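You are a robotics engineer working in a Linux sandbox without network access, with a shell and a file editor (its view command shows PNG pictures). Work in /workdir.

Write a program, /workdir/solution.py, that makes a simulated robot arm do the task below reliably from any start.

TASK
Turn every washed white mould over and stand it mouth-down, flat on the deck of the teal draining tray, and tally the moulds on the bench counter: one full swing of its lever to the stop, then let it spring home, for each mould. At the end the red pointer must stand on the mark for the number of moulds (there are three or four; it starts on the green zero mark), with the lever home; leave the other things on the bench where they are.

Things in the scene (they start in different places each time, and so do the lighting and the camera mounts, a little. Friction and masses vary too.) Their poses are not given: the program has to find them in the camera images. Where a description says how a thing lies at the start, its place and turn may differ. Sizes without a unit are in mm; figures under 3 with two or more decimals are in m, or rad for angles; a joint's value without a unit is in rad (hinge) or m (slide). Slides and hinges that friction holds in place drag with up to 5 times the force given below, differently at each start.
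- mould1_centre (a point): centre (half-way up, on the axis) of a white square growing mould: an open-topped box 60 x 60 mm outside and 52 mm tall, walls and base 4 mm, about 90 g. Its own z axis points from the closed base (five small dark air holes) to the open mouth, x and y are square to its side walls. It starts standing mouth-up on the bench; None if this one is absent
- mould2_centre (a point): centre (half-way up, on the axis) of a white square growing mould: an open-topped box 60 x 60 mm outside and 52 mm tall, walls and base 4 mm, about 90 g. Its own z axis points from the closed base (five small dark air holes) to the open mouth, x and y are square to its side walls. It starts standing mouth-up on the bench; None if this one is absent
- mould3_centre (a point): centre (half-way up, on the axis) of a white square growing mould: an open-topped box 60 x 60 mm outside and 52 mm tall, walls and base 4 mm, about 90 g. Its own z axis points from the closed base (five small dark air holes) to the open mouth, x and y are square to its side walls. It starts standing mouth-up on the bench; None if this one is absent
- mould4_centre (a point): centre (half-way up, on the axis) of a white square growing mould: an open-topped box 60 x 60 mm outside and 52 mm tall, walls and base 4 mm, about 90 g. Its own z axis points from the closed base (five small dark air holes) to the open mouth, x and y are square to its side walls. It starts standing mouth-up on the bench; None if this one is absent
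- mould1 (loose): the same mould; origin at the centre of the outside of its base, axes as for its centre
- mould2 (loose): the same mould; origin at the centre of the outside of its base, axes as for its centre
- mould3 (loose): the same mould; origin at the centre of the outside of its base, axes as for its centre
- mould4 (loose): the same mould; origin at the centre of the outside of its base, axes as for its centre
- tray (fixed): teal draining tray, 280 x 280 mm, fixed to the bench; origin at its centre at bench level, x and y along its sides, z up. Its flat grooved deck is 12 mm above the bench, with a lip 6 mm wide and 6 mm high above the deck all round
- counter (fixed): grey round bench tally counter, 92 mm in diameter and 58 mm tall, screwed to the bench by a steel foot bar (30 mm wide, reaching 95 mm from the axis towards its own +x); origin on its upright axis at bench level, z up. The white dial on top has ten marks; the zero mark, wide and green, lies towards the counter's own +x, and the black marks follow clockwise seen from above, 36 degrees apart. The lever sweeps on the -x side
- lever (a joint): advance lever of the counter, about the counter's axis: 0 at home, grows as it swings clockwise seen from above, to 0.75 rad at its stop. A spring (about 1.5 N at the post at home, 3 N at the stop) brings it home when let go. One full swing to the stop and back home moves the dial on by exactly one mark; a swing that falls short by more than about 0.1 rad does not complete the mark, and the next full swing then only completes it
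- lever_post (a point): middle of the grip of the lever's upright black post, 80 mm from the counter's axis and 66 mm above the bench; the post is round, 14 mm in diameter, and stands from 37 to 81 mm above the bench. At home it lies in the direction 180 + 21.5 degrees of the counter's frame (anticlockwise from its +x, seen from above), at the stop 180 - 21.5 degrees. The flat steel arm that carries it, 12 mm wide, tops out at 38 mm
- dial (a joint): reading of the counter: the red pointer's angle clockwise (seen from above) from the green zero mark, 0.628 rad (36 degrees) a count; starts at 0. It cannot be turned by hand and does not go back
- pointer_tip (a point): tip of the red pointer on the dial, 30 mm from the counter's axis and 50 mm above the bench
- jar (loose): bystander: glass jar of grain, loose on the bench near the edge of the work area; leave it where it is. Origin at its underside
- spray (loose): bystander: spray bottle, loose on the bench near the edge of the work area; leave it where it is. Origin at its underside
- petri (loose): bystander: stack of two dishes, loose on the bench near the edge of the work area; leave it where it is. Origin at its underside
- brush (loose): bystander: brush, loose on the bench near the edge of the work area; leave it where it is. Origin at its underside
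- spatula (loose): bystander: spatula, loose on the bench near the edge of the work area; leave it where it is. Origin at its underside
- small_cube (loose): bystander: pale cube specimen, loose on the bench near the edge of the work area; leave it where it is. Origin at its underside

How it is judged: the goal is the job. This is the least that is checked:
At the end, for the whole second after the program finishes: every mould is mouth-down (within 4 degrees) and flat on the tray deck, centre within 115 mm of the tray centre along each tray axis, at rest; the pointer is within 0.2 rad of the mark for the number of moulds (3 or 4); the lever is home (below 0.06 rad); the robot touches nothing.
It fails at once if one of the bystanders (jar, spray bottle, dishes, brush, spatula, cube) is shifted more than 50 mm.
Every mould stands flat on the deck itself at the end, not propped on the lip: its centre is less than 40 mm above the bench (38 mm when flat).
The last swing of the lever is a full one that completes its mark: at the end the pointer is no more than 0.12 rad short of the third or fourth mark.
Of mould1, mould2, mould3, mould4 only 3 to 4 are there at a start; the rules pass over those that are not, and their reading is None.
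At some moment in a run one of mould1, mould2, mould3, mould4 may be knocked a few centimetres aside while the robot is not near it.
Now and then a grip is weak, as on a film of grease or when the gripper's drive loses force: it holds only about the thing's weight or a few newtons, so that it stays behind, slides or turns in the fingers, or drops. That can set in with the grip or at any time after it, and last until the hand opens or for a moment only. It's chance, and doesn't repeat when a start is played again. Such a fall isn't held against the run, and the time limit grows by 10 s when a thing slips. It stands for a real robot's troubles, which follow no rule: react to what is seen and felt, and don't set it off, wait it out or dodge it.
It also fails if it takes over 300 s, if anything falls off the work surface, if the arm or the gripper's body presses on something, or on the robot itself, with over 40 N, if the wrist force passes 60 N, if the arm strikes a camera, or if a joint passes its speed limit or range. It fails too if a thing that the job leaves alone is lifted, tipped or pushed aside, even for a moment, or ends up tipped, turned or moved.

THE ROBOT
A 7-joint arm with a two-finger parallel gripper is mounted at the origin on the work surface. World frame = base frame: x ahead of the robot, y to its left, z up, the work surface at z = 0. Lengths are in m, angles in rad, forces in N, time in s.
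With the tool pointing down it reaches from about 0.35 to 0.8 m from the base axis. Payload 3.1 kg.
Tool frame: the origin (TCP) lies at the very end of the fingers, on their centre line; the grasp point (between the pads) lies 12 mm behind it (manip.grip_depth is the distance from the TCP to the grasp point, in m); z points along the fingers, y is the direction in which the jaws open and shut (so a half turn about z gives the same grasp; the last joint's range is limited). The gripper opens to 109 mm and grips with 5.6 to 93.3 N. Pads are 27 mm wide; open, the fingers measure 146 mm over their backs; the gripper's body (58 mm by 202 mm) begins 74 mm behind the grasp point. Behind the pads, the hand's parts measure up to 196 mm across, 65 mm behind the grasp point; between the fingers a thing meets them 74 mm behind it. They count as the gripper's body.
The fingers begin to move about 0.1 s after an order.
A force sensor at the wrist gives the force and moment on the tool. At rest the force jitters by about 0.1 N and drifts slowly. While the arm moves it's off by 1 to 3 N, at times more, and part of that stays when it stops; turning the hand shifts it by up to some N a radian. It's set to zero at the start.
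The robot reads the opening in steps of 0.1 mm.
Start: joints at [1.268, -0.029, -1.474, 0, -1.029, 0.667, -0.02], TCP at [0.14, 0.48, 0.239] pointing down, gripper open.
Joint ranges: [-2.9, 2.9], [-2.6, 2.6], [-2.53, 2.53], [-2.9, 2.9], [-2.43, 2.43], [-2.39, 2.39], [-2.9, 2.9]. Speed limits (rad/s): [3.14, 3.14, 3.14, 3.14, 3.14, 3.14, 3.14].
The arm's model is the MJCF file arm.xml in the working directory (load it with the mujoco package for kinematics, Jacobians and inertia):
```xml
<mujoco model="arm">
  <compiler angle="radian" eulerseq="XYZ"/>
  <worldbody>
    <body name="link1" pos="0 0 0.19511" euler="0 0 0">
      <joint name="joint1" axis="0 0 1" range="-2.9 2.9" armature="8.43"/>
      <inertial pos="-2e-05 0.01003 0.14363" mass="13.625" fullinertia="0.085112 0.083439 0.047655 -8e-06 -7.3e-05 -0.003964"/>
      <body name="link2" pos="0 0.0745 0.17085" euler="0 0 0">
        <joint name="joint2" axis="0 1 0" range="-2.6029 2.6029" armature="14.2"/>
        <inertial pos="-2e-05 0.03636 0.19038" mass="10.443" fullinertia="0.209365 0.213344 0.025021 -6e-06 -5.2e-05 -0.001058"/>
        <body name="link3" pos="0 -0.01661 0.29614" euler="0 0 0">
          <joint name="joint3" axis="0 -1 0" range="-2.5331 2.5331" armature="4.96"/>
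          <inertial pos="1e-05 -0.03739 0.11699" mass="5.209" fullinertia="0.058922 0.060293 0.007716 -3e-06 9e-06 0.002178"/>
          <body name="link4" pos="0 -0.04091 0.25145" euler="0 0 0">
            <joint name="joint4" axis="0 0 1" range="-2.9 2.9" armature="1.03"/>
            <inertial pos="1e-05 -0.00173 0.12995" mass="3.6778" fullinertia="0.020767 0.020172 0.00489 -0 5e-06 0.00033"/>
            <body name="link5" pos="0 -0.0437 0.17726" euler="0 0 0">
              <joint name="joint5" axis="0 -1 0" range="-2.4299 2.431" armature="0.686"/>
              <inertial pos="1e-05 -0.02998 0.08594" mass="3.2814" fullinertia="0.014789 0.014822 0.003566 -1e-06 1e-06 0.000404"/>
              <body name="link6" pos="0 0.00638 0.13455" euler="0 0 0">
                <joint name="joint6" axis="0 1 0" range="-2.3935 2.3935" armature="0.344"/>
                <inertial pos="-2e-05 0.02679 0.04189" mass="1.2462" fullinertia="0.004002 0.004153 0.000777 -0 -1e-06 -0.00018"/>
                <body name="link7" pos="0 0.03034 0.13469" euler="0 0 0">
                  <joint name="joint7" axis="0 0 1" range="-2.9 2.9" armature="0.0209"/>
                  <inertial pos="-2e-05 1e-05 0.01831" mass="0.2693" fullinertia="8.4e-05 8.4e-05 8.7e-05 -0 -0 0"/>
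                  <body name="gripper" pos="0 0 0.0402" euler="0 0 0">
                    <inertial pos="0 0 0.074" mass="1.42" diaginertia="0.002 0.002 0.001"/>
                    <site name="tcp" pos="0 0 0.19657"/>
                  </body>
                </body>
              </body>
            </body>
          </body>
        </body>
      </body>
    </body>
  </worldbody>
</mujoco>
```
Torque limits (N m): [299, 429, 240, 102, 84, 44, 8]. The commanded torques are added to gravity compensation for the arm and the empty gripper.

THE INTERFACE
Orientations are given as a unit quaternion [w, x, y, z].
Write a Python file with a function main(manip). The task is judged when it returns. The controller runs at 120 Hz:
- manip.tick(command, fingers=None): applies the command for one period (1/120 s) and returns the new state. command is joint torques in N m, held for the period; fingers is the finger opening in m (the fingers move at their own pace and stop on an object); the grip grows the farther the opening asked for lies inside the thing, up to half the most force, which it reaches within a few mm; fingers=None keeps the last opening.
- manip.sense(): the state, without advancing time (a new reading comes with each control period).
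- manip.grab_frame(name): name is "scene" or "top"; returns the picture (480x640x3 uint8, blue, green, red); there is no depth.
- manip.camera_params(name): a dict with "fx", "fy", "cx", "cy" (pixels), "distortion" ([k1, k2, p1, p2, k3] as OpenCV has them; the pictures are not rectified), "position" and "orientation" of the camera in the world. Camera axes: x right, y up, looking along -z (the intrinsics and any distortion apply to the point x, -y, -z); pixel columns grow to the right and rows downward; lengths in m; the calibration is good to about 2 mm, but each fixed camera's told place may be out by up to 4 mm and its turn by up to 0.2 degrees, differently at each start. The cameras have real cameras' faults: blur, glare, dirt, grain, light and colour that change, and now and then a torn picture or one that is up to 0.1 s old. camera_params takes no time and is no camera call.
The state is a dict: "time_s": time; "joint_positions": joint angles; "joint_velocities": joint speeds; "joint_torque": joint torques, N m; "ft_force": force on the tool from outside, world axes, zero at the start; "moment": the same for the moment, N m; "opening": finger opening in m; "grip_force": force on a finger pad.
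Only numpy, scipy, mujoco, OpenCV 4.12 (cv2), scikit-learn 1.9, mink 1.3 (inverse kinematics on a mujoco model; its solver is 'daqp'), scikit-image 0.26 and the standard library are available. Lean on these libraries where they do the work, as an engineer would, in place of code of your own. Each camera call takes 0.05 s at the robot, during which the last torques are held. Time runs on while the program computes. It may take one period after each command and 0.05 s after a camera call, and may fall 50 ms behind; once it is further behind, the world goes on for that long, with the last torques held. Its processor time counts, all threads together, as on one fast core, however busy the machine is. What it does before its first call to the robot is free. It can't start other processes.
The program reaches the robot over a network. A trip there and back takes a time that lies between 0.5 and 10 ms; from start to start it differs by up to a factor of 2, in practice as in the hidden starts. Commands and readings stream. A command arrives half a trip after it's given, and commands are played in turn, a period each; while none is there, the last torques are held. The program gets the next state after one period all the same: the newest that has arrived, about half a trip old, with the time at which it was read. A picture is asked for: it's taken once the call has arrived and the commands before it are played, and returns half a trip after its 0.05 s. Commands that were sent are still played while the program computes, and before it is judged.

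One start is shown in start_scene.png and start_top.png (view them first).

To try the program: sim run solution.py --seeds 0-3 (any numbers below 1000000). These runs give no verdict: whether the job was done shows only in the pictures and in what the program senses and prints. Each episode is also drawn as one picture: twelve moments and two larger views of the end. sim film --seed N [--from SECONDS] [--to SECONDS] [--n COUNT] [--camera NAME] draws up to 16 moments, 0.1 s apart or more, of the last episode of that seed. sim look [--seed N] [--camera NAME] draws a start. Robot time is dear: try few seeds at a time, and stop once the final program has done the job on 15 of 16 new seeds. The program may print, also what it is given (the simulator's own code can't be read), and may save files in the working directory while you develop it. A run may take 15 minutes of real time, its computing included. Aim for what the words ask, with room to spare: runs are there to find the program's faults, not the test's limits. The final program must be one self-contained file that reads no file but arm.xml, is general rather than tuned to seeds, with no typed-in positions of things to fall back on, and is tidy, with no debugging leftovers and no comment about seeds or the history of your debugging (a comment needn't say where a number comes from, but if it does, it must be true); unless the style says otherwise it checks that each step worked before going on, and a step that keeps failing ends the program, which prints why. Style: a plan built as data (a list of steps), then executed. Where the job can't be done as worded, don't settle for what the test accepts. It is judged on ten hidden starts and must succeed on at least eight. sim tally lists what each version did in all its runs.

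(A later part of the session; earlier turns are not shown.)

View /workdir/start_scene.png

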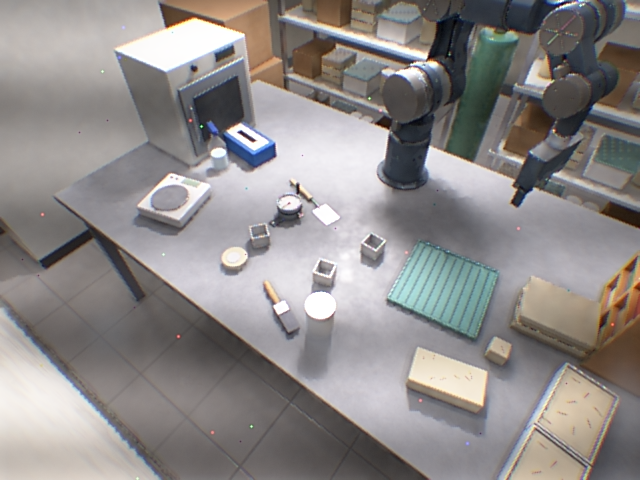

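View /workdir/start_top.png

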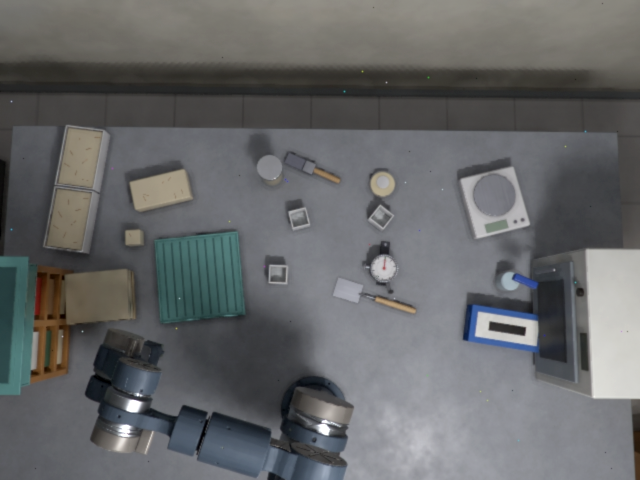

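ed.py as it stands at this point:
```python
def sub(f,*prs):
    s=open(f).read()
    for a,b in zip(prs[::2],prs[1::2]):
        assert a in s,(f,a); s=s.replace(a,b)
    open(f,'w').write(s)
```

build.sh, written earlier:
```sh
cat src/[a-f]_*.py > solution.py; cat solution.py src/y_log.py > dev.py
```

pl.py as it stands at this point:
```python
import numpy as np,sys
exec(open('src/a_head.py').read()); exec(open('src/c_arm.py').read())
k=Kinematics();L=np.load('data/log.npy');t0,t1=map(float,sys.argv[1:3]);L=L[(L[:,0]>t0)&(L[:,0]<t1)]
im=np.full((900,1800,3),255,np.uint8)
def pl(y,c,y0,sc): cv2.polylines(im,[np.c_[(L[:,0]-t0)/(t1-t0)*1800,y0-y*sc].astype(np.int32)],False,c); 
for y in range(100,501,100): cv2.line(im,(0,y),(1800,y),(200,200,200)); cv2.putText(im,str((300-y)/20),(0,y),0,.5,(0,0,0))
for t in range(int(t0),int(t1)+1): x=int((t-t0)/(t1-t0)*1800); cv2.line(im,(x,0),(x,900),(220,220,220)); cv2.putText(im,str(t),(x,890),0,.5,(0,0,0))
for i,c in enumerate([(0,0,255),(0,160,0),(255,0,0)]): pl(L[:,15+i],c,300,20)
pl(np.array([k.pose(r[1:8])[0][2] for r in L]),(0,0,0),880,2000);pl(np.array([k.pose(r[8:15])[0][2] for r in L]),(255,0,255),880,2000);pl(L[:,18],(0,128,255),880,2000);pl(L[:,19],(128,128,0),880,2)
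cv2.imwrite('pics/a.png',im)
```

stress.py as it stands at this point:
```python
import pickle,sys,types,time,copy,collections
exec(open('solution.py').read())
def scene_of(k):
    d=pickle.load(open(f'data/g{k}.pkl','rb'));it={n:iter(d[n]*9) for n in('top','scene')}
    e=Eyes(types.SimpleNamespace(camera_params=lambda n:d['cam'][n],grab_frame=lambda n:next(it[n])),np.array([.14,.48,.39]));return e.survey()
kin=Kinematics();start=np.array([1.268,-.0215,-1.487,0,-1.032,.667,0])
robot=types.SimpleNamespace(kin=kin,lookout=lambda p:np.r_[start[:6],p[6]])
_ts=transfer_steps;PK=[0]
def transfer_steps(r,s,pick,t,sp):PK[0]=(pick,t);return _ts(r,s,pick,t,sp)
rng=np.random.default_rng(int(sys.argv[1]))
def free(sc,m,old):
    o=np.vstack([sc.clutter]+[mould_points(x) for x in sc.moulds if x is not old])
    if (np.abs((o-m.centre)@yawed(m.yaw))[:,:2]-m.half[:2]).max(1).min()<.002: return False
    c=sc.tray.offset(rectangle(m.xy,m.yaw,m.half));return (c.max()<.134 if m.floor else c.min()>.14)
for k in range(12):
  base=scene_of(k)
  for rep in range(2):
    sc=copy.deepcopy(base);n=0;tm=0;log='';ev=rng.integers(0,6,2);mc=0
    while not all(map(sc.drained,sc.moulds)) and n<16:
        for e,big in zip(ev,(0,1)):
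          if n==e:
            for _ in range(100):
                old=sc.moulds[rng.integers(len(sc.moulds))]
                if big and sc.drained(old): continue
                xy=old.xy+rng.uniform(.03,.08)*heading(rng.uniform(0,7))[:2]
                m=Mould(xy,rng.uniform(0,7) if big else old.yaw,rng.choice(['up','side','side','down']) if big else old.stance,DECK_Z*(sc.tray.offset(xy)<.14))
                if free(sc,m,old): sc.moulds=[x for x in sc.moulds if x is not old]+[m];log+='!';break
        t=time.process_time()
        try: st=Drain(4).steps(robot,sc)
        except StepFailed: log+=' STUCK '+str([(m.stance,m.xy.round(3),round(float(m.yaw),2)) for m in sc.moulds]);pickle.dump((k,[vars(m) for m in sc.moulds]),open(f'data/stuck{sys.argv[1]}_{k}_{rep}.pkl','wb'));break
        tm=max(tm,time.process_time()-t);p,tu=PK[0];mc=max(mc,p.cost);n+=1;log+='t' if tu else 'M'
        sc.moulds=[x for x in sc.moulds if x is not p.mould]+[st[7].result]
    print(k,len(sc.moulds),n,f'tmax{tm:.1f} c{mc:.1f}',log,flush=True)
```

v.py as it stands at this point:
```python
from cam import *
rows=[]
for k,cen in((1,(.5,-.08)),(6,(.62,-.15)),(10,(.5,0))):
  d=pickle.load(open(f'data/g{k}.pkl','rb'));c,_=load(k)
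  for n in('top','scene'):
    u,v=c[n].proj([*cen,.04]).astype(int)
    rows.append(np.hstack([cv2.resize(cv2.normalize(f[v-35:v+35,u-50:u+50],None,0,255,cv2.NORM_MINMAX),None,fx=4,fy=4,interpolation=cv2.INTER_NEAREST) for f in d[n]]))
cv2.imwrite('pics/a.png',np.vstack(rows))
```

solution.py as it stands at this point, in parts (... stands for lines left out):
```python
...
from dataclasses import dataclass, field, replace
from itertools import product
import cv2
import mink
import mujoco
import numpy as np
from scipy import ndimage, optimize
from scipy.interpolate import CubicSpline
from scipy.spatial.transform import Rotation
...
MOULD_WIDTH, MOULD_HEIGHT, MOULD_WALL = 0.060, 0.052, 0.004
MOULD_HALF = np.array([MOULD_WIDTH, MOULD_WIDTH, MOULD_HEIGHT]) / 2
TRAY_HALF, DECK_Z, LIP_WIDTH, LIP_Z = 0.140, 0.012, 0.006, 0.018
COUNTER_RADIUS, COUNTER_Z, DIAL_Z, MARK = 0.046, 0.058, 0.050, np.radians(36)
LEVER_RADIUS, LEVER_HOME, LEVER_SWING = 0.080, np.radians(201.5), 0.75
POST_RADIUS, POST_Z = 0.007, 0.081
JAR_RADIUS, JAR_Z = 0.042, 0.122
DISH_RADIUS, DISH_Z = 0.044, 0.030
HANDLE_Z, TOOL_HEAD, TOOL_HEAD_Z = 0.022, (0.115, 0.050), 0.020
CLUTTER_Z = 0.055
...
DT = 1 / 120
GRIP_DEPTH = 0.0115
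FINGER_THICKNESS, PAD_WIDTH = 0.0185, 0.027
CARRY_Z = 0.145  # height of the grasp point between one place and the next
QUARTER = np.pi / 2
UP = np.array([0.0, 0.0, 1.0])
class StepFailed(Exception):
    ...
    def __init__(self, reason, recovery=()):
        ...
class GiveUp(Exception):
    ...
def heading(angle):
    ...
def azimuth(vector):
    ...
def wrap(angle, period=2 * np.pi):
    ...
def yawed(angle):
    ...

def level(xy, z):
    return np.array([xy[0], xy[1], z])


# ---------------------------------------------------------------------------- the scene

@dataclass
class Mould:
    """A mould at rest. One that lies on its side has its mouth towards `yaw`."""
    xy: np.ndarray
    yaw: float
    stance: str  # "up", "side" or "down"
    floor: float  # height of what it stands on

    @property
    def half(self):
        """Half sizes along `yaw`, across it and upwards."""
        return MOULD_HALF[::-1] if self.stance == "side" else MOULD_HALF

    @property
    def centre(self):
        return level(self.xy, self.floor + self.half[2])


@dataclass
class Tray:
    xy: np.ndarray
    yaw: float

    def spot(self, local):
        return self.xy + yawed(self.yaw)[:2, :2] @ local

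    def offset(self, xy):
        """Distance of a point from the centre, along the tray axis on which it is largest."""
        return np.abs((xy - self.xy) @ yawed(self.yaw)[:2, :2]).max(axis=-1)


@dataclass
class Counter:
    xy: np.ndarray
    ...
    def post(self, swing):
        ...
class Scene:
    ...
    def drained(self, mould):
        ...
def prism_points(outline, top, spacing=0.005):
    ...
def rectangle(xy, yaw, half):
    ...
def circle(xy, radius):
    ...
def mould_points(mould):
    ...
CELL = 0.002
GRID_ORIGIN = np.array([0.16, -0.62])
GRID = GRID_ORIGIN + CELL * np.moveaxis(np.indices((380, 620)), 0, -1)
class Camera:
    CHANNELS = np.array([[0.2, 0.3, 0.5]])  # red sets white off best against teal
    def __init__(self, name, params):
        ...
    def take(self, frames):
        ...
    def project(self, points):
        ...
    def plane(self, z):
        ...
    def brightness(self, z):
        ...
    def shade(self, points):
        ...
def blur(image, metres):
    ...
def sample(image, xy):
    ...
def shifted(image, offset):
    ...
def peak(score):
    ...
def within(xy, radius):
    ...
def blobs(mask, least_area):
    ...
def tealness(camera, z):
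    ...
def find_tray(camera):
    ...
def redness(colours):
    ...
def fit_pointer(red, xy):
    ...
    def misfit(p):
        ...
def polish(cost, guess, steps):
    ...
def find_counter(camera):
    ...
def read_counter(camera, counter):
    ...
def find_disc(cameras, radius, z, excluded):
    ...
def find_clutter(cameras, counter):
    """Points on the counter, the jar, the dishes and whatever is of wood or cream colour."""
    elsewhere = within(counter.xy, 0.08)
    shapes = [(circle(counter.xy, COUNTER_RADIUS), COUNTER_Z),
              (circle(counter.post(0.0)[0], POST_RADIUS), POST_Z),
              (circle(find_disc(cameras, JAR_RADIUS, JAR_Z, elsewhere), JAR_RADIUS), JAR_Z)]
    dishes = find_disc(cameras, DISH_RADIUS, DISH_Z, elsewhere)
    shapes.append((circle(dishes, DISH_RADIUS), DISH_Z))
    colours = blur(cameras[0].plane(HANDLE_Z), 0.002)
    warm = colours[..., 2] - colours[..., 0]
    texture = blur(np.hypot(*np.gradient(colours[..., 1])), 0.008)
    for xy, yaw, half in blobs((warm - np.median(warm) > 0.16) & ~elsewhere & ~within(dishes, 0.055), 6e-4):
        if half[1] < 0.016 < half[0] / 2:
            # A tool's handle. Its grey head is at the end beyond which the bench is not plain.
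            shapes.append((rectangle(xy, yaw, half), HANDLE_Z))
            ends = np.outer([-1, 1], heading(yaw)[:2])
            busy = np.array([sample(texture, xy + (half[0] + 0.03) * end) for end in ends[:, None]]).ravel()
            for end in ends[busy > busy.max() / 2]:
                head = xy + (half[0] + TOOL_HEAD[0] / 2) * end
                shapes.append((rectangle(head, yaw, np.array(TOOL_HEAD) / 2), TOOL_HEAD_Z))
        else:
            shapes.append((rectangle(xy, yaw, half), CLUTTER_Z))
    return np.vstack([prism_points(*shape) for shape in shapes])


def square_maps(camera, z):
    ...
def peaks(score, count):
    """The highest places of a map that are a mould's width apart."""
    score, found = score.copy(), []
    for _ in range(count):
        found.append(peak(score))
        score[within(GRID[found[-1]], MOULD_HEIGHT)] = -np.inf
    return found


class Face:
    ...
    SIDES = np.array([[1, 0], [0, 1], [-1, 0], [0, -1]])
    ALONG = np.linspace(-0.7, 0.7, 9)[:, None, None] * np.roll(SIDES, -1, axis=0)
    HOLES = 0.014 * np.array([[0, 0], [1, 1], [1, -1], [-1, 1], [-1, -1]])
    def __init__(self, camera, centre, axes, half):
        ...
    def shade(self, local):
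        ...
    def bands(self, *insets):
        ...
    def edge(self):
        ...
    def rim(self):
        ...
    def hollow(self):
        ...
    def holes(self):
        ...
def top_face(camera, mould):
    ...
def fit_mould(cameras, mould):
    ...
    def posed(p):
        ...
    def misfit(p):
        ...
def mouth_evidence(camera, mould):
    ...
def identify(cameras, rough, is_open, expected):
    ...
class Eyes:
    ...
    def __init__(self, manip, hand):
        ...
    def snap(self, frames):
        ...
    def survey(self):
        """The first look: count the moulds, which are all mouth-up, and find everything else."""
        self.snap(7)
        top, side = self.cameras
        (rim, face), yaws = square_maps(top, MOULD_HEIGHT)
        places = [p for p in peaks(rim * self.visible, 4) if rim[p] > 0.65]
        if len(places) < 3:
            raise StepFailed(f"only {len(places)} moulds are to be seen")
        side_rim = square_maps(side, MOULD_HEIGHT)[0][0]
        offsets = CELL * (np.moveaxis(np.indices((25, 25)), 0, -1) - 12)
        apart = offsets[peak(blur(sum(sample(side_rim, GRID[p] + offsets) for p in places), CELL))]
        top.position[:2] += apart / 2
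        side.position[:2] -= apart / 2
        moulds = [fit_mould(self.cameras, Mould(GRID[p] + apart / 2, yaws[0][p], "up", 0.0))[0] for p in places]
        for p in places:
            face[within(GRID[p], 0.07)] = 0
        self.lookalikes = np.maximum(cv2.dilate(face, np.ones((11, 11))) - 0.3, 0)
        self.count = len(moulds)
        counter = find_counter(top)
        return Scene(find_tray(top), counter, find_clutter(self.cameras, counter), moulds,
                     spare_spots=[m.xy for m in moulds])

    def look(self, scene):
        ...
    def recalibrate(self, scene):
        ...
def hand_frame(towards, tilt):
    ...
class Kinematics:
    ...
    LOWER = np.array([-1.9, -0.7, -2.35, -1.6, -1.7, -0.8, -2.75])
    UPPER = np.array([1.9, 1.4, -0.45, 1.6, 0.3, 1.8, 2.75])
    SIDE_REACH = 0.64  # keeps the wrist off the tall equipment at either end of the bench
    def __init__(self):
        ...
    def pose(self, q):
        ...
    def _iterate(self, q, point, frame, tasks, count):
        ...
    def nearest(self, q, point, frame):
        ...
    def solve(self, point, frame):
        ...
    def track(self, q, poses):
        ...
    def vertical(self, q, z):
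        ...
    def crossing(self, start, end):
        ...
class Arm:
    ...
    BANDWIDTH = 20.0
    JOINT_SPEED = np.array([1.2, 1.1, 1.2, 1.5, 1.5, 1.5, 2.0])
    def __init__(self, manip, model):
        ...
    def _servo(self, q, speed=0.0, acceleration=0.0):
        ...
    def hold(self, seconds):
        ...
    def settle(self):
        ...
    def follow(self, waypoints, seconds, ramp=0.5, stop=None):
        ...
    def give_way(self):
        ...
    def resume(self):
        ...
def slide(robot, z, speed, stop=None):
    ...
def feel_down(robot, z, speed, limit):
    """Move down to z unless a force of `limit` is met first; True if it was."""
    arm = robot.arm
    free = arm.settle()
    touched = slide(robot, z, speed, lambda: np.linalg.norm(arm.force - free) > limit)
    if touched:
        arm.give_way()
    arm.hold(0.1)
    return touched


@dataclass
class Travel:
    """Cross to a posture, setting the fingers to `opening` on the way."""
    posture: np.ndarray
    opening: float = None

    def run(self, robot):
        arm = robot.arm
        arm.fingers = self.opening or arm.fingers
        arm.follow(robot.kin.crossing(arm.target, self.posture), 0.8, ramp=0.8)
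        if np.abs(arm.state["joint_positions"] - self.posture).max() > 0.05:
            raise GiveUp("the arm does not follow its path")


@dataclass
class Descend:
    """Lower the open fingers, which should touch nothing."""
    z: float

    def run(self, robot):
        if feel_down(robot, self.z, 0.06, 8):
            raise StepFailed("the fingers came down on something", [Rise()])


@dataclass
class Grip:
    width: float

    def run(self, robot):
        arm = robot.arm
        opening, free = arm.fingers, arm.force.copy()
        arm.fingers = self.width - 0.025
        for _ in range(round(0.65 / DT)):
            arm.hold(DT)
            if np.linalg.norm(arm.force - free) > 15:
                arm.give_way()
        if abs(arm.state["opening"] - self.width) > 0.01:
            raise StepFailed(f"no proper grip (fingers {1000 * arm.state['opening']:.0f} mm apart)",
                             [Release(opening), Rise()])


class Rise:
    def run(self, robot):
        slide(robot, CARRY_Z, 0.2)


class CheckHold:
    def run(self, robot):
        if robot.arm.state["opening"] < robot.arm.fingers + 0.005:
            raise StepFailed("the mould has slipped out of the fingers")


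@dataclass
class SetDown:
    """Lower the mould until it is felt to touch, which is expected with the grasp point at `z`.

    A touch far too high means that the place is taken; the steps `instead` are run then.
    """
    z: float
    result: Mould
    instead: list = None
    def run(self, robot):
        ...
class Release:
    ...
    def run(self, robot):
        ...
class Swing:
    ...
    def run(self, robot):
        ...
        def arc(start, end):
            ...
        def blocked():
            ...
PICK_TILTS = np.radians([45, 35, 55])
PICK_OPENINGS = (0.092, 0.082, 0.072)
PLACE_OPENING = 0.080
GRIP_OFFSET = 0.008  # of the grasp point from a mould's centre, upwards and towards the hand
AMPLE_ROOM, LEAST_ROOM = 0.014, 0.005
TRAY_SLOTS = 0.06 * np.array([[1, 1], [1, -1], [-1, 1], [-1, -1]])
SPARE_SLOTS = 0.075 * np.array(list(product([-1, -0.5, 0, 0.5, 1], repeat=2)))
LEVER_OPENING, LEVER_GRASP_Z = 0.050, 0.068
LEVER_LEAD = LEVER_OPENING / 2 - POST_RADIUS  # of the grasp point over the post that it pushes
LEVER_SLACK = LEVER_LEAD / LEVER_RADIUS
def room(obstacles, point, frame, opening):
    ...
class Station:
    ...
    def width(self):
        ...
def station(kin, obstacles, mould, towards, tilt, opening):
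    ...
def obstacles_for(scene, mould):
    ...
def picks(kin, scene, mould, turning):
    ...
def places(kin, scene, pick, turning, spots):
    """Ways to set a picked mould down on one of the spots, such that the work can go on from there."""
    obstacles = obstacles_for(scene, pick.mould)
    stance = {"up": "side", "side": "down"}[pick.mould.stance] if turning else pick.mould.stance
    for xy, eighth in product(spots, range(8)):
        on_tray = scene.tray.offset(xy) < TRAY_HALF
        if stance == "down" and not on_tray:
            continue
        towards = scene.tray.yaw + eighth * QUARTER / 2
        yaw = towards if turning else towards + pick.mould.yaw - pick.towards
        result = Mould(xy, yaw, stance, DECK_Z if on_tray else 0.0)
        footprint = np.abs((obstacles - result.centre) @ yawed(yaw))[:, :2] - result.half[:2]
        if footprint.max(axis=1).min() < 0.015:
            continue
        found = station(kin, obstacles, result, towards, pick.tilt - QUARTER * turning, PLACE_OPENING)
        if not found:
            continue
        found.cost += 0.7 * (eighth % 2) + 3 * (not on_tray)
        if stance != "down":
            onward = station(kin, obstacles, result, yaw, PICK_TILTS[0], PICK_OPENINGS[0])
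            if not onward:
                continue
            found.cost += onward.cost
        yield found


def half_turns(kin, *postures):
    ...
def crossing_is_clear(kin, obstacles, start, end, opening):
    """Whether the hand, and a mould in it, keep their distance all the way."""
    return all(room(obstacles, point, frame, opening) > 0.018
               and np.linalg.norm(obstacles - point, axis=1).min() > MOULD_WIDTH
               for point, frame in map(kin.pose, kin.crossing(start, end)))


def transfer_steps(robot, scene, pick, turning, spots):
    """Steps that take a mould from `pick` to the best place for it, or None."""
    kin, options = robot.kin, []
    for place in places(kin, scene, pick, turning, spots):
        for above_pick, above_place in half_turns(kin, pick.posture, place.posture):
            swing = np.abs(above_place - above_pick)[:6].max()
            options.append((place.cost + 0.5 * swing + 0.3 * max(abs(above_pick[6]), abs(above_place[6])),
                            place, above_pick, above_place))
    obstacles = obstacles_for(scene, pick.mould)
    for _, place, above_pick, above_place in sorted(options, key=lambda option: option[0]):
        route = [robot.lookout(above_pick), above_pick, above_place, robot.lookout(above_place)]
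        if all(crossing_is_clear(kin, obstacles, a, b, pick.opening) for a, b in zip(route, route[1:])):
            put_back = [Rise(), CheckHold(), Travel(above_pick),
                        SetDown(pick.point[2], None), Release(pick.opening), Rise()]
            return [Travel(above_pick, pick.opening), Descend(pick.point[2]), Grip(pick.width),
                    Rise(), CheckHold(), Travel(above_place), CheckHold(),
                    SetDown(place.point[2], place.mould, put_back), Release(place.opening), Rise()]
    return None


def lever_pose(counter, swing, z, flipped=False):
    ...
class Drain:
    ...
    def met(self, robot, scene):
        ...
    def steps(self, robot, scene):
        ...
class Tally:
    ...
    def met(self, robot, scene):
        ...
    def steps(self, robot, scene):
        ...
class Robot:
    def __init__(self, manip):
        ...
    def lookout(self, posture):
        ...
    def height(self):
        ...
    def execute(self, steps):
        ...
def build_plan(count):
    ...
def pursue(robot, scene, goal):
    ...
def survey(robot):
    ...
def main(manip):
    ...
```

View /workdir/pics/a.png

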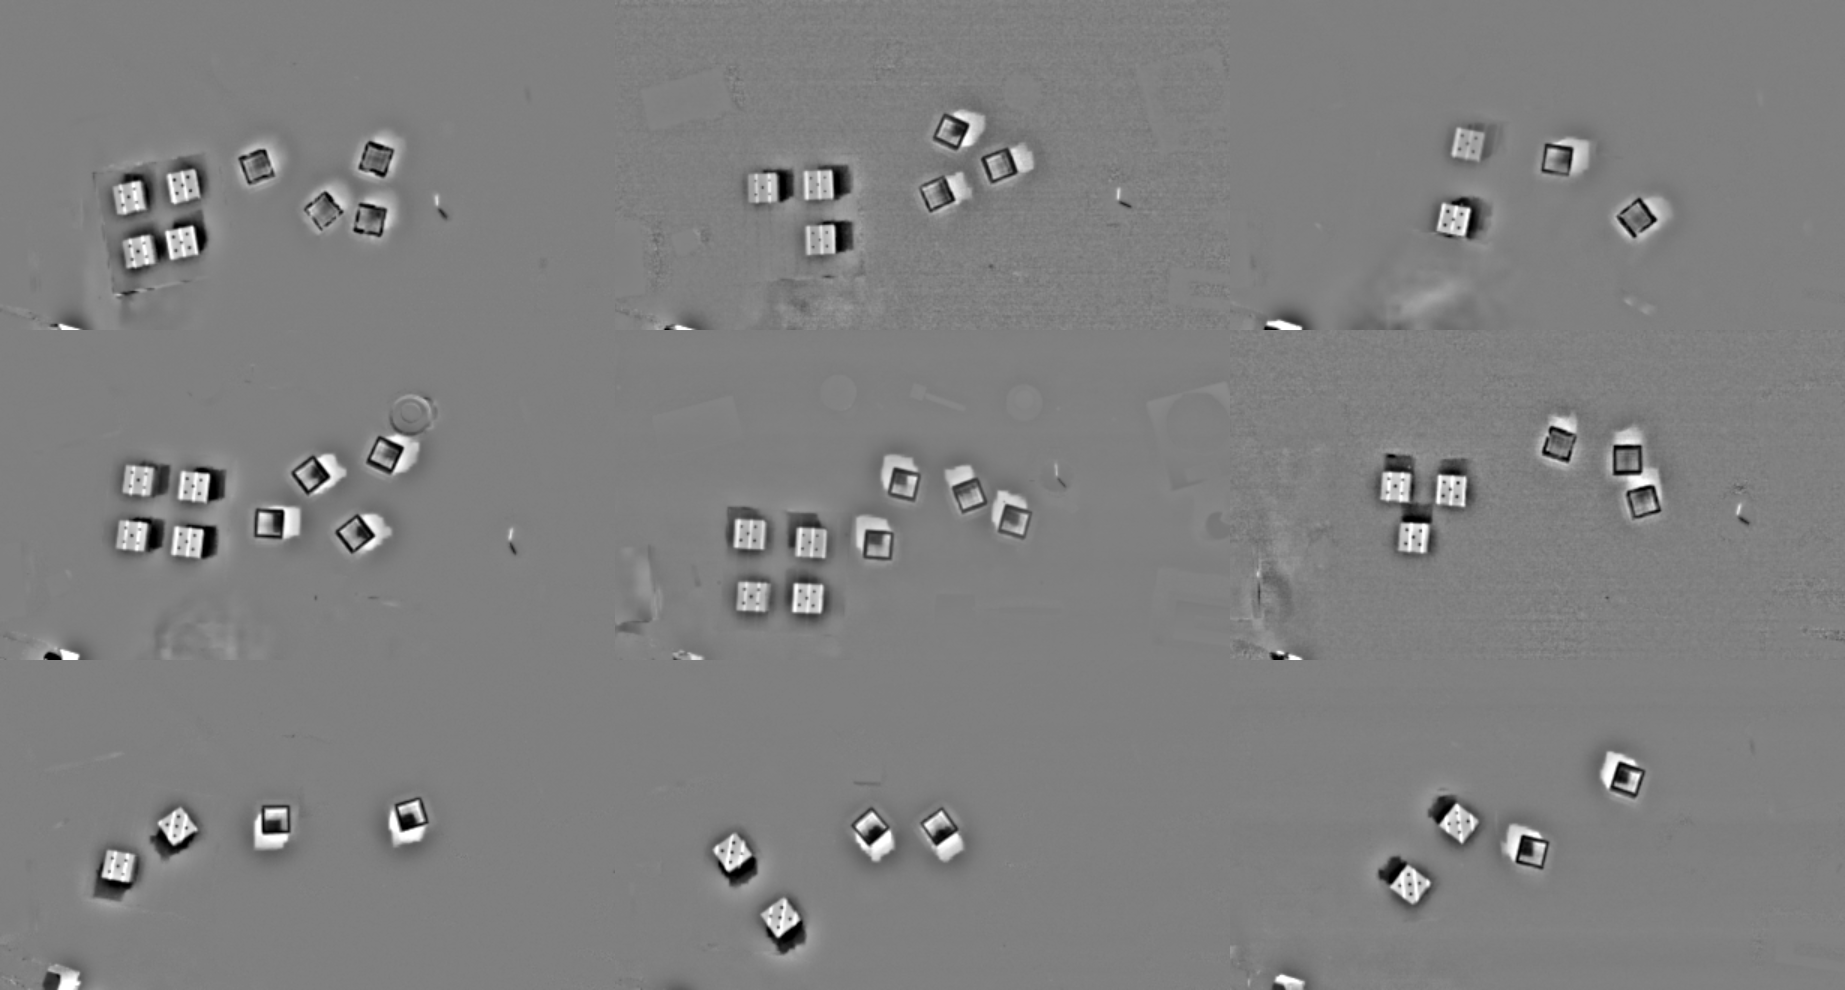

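```bash
cd /workdir; cat > df2.py <<'E'
import pickle,cv2,numpy as np
f=open('data/s5.pkl','rb');o=[]
try:
    while True:o.append(pickle.load(f))
except EOFError: pass
g=[np.log(r['pics'][0].astype(np.float32).mean(2)+15)[160:240,345:425] for r in o[1:10]]
r1=[cv2.resize(r['pics'][0][160:240,345:425],None,fx=3,fy=3,interpolation=cv2.INTER_CUBIC) for r in o[2:10]]
r2=[cv2.cvtColor(cv2.resize(np.clip(128+(b-a)*300,0,255).astype(np.uint8),None,fx=3,fy=3),8) for a,b in zip(g,g[1:])]
cv2.imwrite('pics/a.png',np.vstack([np.hstack(r1),np.hstack(r2)]))
E
python df2.py
```

View /workdir/pics/a.png

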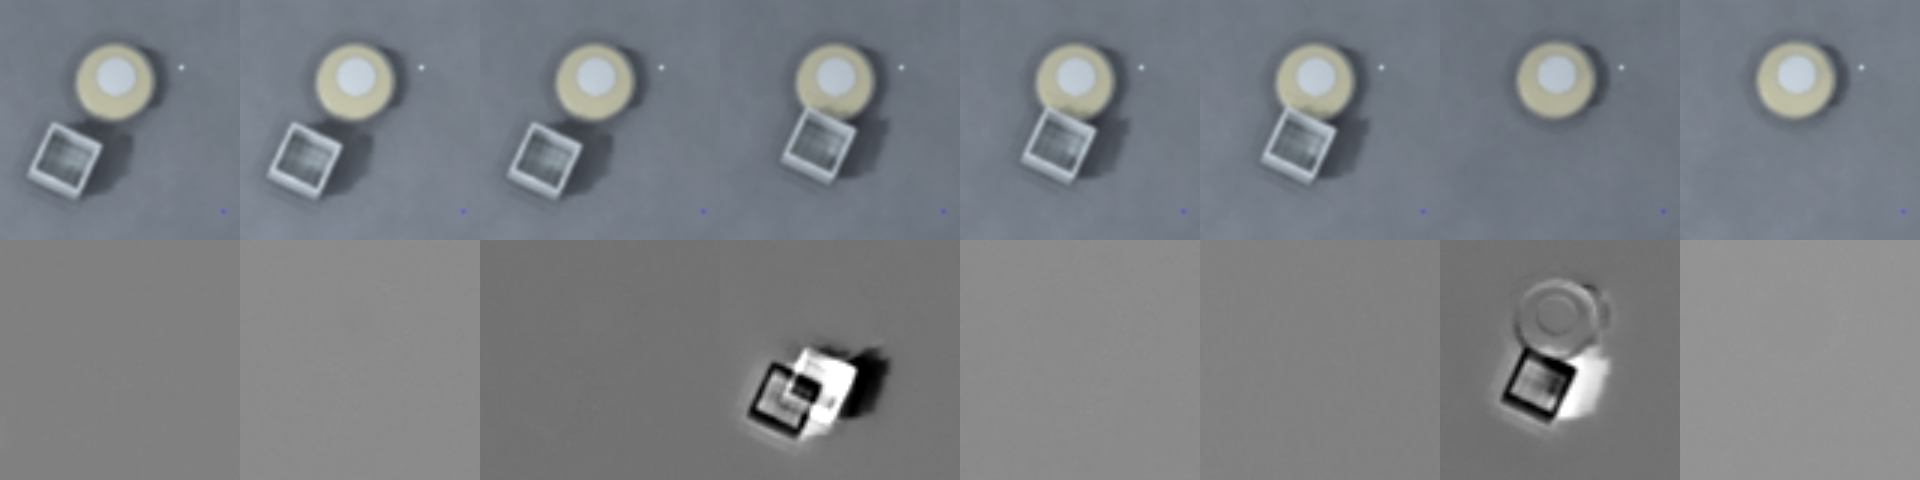

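```bash
cd /workdir; python - <<'E'
from ed import sub
sub('src/b_vision.py','''        places = [p for p in peaks(rim * self.visible, 4) if rim[p] > 0.65]
        if len(places) < 3:
            raise StepFailed(f"only {len(places)} moulds are to be seen")
        side_rim = square_maps(side, MOULD_HEIGHT)[0][0]
        offsets = CELL * (np.moveaxis(np.indices((25, 25)), 0, -1) - 12)
        apart = offsets[peak(blur(sum(sample(side_rim, GRID[p] + offsets) for p in places), CELL))]
''','''        side_rim = square_maps(side, MOULD_HEIGHT)[0][0]
        # The three clearest rims show how far the cameras disagree; they meet half-way.
        offsets = CELL * (np.moveaxis(np.indices((25, 25)), 0, -1) - 12)
        agreement = sum(sample(side_rim, GRID[p] + offsets) for p in peaks(rim * self.visible, 3))
        apart = offsets[peak(blur(agreement, CELL))]
        score = (0.6 * rim + 0.4 * cv2.dilate(shifted(side_rim, apart), np.ones((3, 3)))) * self.visible
        places = [p for p in peaks(score, 4) if score[p] > 0.62]
        if len(places) < 3:
            raise StepFailed(f"only {len(places)} moulds are to be seen")
''','''np.array([sample(texture, xy + (half[0] + 0.03) * end) for end in ends[:, None]]).ravel()''','''sample(texture, xy + (half[0] + 0.03) * ends)''',
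"that are a mould's width apart","that leave room for a mould each")
sub('src/d_steps.py','''class Rise:''','''@dataclass
class DrawClear:
    """Shift the gripped mould a little, away from a thing that it would rub against on the way up."""
    shift: np.ndarray

    def run(self, robot):
        point, frame = robot.kin.pose(robot.arm.target)
        robot.arm.follow(robot.kin.track(robot.arm.target, [(point + self.shift, frame)]), 0.4)


class Rise:''','''    result: Mould
    instead''','''    result: Mould = None
    instead''')
sub('src/e_plan.py',"SetDown(pick.point[2], None)","SetDown(pick.point[2])",
'''Grip(pick.width),
                    Rise(), CheckHold(), Travel''','''Grip(pick.width),
                    *clearing_steps(scene, pick), Rise(), CheckHold(), Travel''',
'''def transfer_steps(''','''def clearing_steps(scene, pick):
    """A DrawClear step if the mould all but touches a bystander and the hand has room for it."""
    gaps = pick.mould.gaps(scene.clutter)
    away = heading(azimuth(pick.mould.centre - scene.clutter[gaps.argmin()]))
    shift = 0.006 * away + 0.002 * UP
    frame = hand_frame(pick.towards, pick.tilt)
    has_room = room(obstacles_for(scene, pick.mould), pick.point + shift, frame, pick.width) > LEAST_ROOM
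    return [DrawClear(shift)] if gaps.min() < 0.006 and has_room else []


def transfer_steps(''',
'''        footprint = np.abs((obstacles - result.centre) @ yawed(yaw))[:, :2] - result.half[:2]
        if footprint.max(axis=1).min() < 0.015:''','''        if result.gaps(obstacles).min() < 0.015:''')
sub('src/a_head.py','''        return level(self.xy, self.floor + self.half[2])
''','''        return level(self.xy, self.floor + self.half[2])

    def gaps(self, points):
        """How far each point lies outside the mould's walls, seen from above."""
        return (np.abs((points - self.centre) @ yawed(self.yaw)) - self.half)[:, :2].max(axis=1)
''')
sub('stress.py','st[7].result','[x for x in st if isinstance(x,SetDown)][0].result')
E
sh build.sh; cat > cnt.py <<'E'
import pickle,types,time
exec(open('solution.py').read().replace("        places = [p for p in peaks(score, 4)","        print(np.round([score[p] for p in peaks(score,5)],2),end=' ')\n        places = [p for p in peaks(score, 4)"))
for k in range(12):
    d=pickle.load(open(f'data/g{k}.pkl','rb'));it={n:iter(d[n]*9) for n in('top','scene')}
    e=Eyes(types.SimpleNamespace(camera_params=lambda n:d['cam'][n],grab_frame=lambda n:next(it[n])),np.array([.14,.48,.39]));s=e.survey();print(len(s.moulds),len(s.clutter))
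P=np.dstack([GRID,GRID[...,0]*0]);c=e.cameras[1];t=time.time();c.project(P);a=time.time()-t;t=time.time();cv2.projectPoints(P.reshape(-1,3),np.zeros(3),np.ones(3),np.eye(3),c.distortion);print(a,time.time()-t)
E
python cnt.py; awk 'length>120' solution.py; python -m pyflakes solution.py 2>&1 | head; sim run dev.py --seeds 5,0
```

```text
[0.98 0.96 0.96 0.95 0.35] 4 2426
[0.98 0.97 0.97 0.93 0.36] 4 2512
[0.98 0.94 0.93 0.38 0.35] 3 2422
[0.95 0.94 0.91 0.88 0.42] 4 2694
[1.   0.99 0.99 0.99 0.35] 4 2595
[1.   0.98 0.98 0.95 0.33] 4 2462
[1.   0.98 0.97 0.37 0.29] 3 2508
[0.98 0.97 0.96 0.89 0.36] 4 2452
[0.99 0.94 0.87 0.86 0.25] 4 2450
[0.98 0.98 0.97 0.3  0.3 ] 3 1741
[0.98 0.96 0.94 0.92 0.3 ] 4 2368
[0.98 0.96 0.95 0.95 0.38] 4 1846
0.015735626220703125 0.14184212684631348
seed 5: ran (190.19 s, 9.89 s of it while the program computed)
  peaks (forces smoothed over 0.04 s; joint_speed as a share of its limit): {'wrist_N': 13.68, 'joint_speed': 0.64}
  printed:
    rec 13
    t=2 up(593,-9,37) up(462,-105,37) up(636,-174,64) up(486,82,-4) r=0.00  
    t=19 up(593,-10,37) up(637,-175,64) side(449,258,-51T) up(487,82,-4) r=-0.00 exp side(449,258,-51T) [ 0.5 -0.2] [turn 45 o92 c0.0 n8] touch-0.8
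    t=34 up(637,-174,64) down(449,257,39T) up(593,-9,37) up(487,82,-4) r=-0.00 exp down(449,258,129T) [0.3 0.4] [turn 45 o92 c0.0 n8] touch-0.0
    t=51 up(637,-175,64) down(449,257,38T) up(593,-10,37) side(581,364,129T) r=-0.01 exp side(581,364,129T) [ 0.5 -0.2] [turn 45 o92 c0.0 n8] touch+0.6
    t=67 down(449,257,39T) up(593,-9,38) down(569,245,-6T) up(654,-212,64) r=-0.01 exp down(569,245,-96T) [0.3 0.2] [turn 45 o92 c0.7 n8] touch+0.2
    t=84 side(463,-103,83) down(449,257,39T) down(568,244,-6T) up(653,-212,64) r=-0.01 exp side(462,-105,84) [ 0.2 -1.7] [turn 45 o92 c0.0 n8] touch+6.2
    t=100 down(449,257,39T) down(568,244,-6T) down(582,364,83T) up(653,-212,64) r=0.00 exp down(581,364,-96T) [-0.1 -0.2] [turn 45 o92 c0.0 n8] touch+0.2
    t=117 side(462,-105,85) down(449,257,39T) down(569,245,-6T) down(582,364,83T) r=-0.01 exp side(462,-105,84) [1.1 0. ] [turn 35 o92 c1.5 n8] touch+1.1
    t=133 down(449,257,38T) down(462,377,38T) down(568,244,84T) down(582,364,83T) r=-0.00 exp down(462,377,129T) [ 0.3 -0.2] [turn 45 o92 c0.0 n8] touch+0.1
    t=147 down(449,257,39T) down(462,377,38T) down(568,244,84T) down(582,364,83T) r=0.98   stop=0.770
    t=161 down(449,257,39T) down(462,377,38T) down(569,245,84T) down(582,364,83T) r=2.00   stop=0.772
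    t=175 down(449,257,39T) down(462,377,38T) down(568,244,84T) down(582,364,83T) r=2.97   stop=0.770
    t=189 down(449,257,39T) down(462,377,38T) down(568,245,84T) down(582,364,83T) r=3.98   stop=0.772
    done: 4 moulds mouth-down on the tray, counter at 3.98
seed 0: ran (197.22 s, 9.02 s of it while the program computed)
  peaks (forces smoothed over 0.04 s; joint_speed as a share of its limit): {'wrist_N': 12.77, 'joint_speed': 0.64}
  printed:
    rec 12
    t=2 up(713,-7,2) up(604,-170,78) up(564,-49,81) up(437,-219,37) r=0.00  
    CheckHold: the mould has slipped out of the fingers
    t=12 up(604,-171,79) up(456,-209,38) up(713,-7,2) up(564,-49,81) r=0.01   [turn 45 o92 c0.0 n8]
    t=30 up(606,-172,78) side(479,167,-58T) up(715,-8,2) up(566,-50,81) r=0.01 exp side(479,167,-56T) [ 2.1 -1.4] [turn 45 o92 c0.1 n8] touch-1.5
    t=45 down(481,166,33T) up(606,-172,78) up(715,-8,2) up(566,-50,81) r=-0.09 exp down(481,166,124T) [ 2.4 -0.5] [turn 45 o92 c0.2 n8] touch+0.7
    t=61 up(606,-172,79) down(457,168,28T) up(715,-8,1) side(505,285,77T) r=-0.04 exp side(505,284,79T) [ 1.7 -2.2] [turn 45 o92 c1.3 n8] touch+1.2
    t=77 down(456,169,28T) up(606,-172,78) up(715,-8,1) down(600,142,78T) r=-0.08 exp down(599,142,-101T) [ 0.8 -1.1] [turn 45 o92 c1.1 n8] touch-0.3
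    t=92 side(437,-219,78) down(456,169,29T) up(606,-172,79) down(600,143,78T) r=-0.08 exp side(437,-219,79) [ 1.8 -0.8] [turn 35 o92 c1.7 n8] touch+0.7
    t=109 up(605,-172,78) down(623,260,79T) down(456,169,28T) down(600,143,78T) r=-0.07 exp down(622,260,169T) [ 1. -1.] [turn 45 o92 c0.0 n8] touch-0.3
    t=125 side(437,-219,79) down(623,260,78T) down(456,169,28T) down(600,143,78T) r=-0.08 exp side(437,-219,79) [ 1.7 -0.8] [turn 35 o92 c1.8 n8] touch+0.8
    t=142 down(456,169,28T) down(623,261,78T) down(504,284,34T) down(600,143,78T) r=-0.07 exp down(504,284,124T) [ 2.1 -1.4] [turn 45 o92 c0.0 n8] touch-0.8
    t=156 down(623,261,78T) down(456,169,28T) down(504,284,34T) down(600,143,78T) r=0.98   stop=0.755
    t=169 down(623,261,78T) down(456,169,28T) down(504,284,34T) down(600,143,78T) r=2.00   stop=0.759
    t=183 down(623,261,78T) down(456,169,29T) down(504,284,34T) down(600,143,78T) r=3.00   stop=0.757
    t=196 down(623,260,78T) down(456,169,28T) down(504,284,34T) down(600,143,78T) r=3.99   stop=0.755
    done: 4 moulds mouth-down on the tray, counter at 3.99
seed 0 drawn, picture: /workdir/pics/film_29_0.png
seed 5 drawn, picture: /workdir/pics/film_29_5.png
2 run
```

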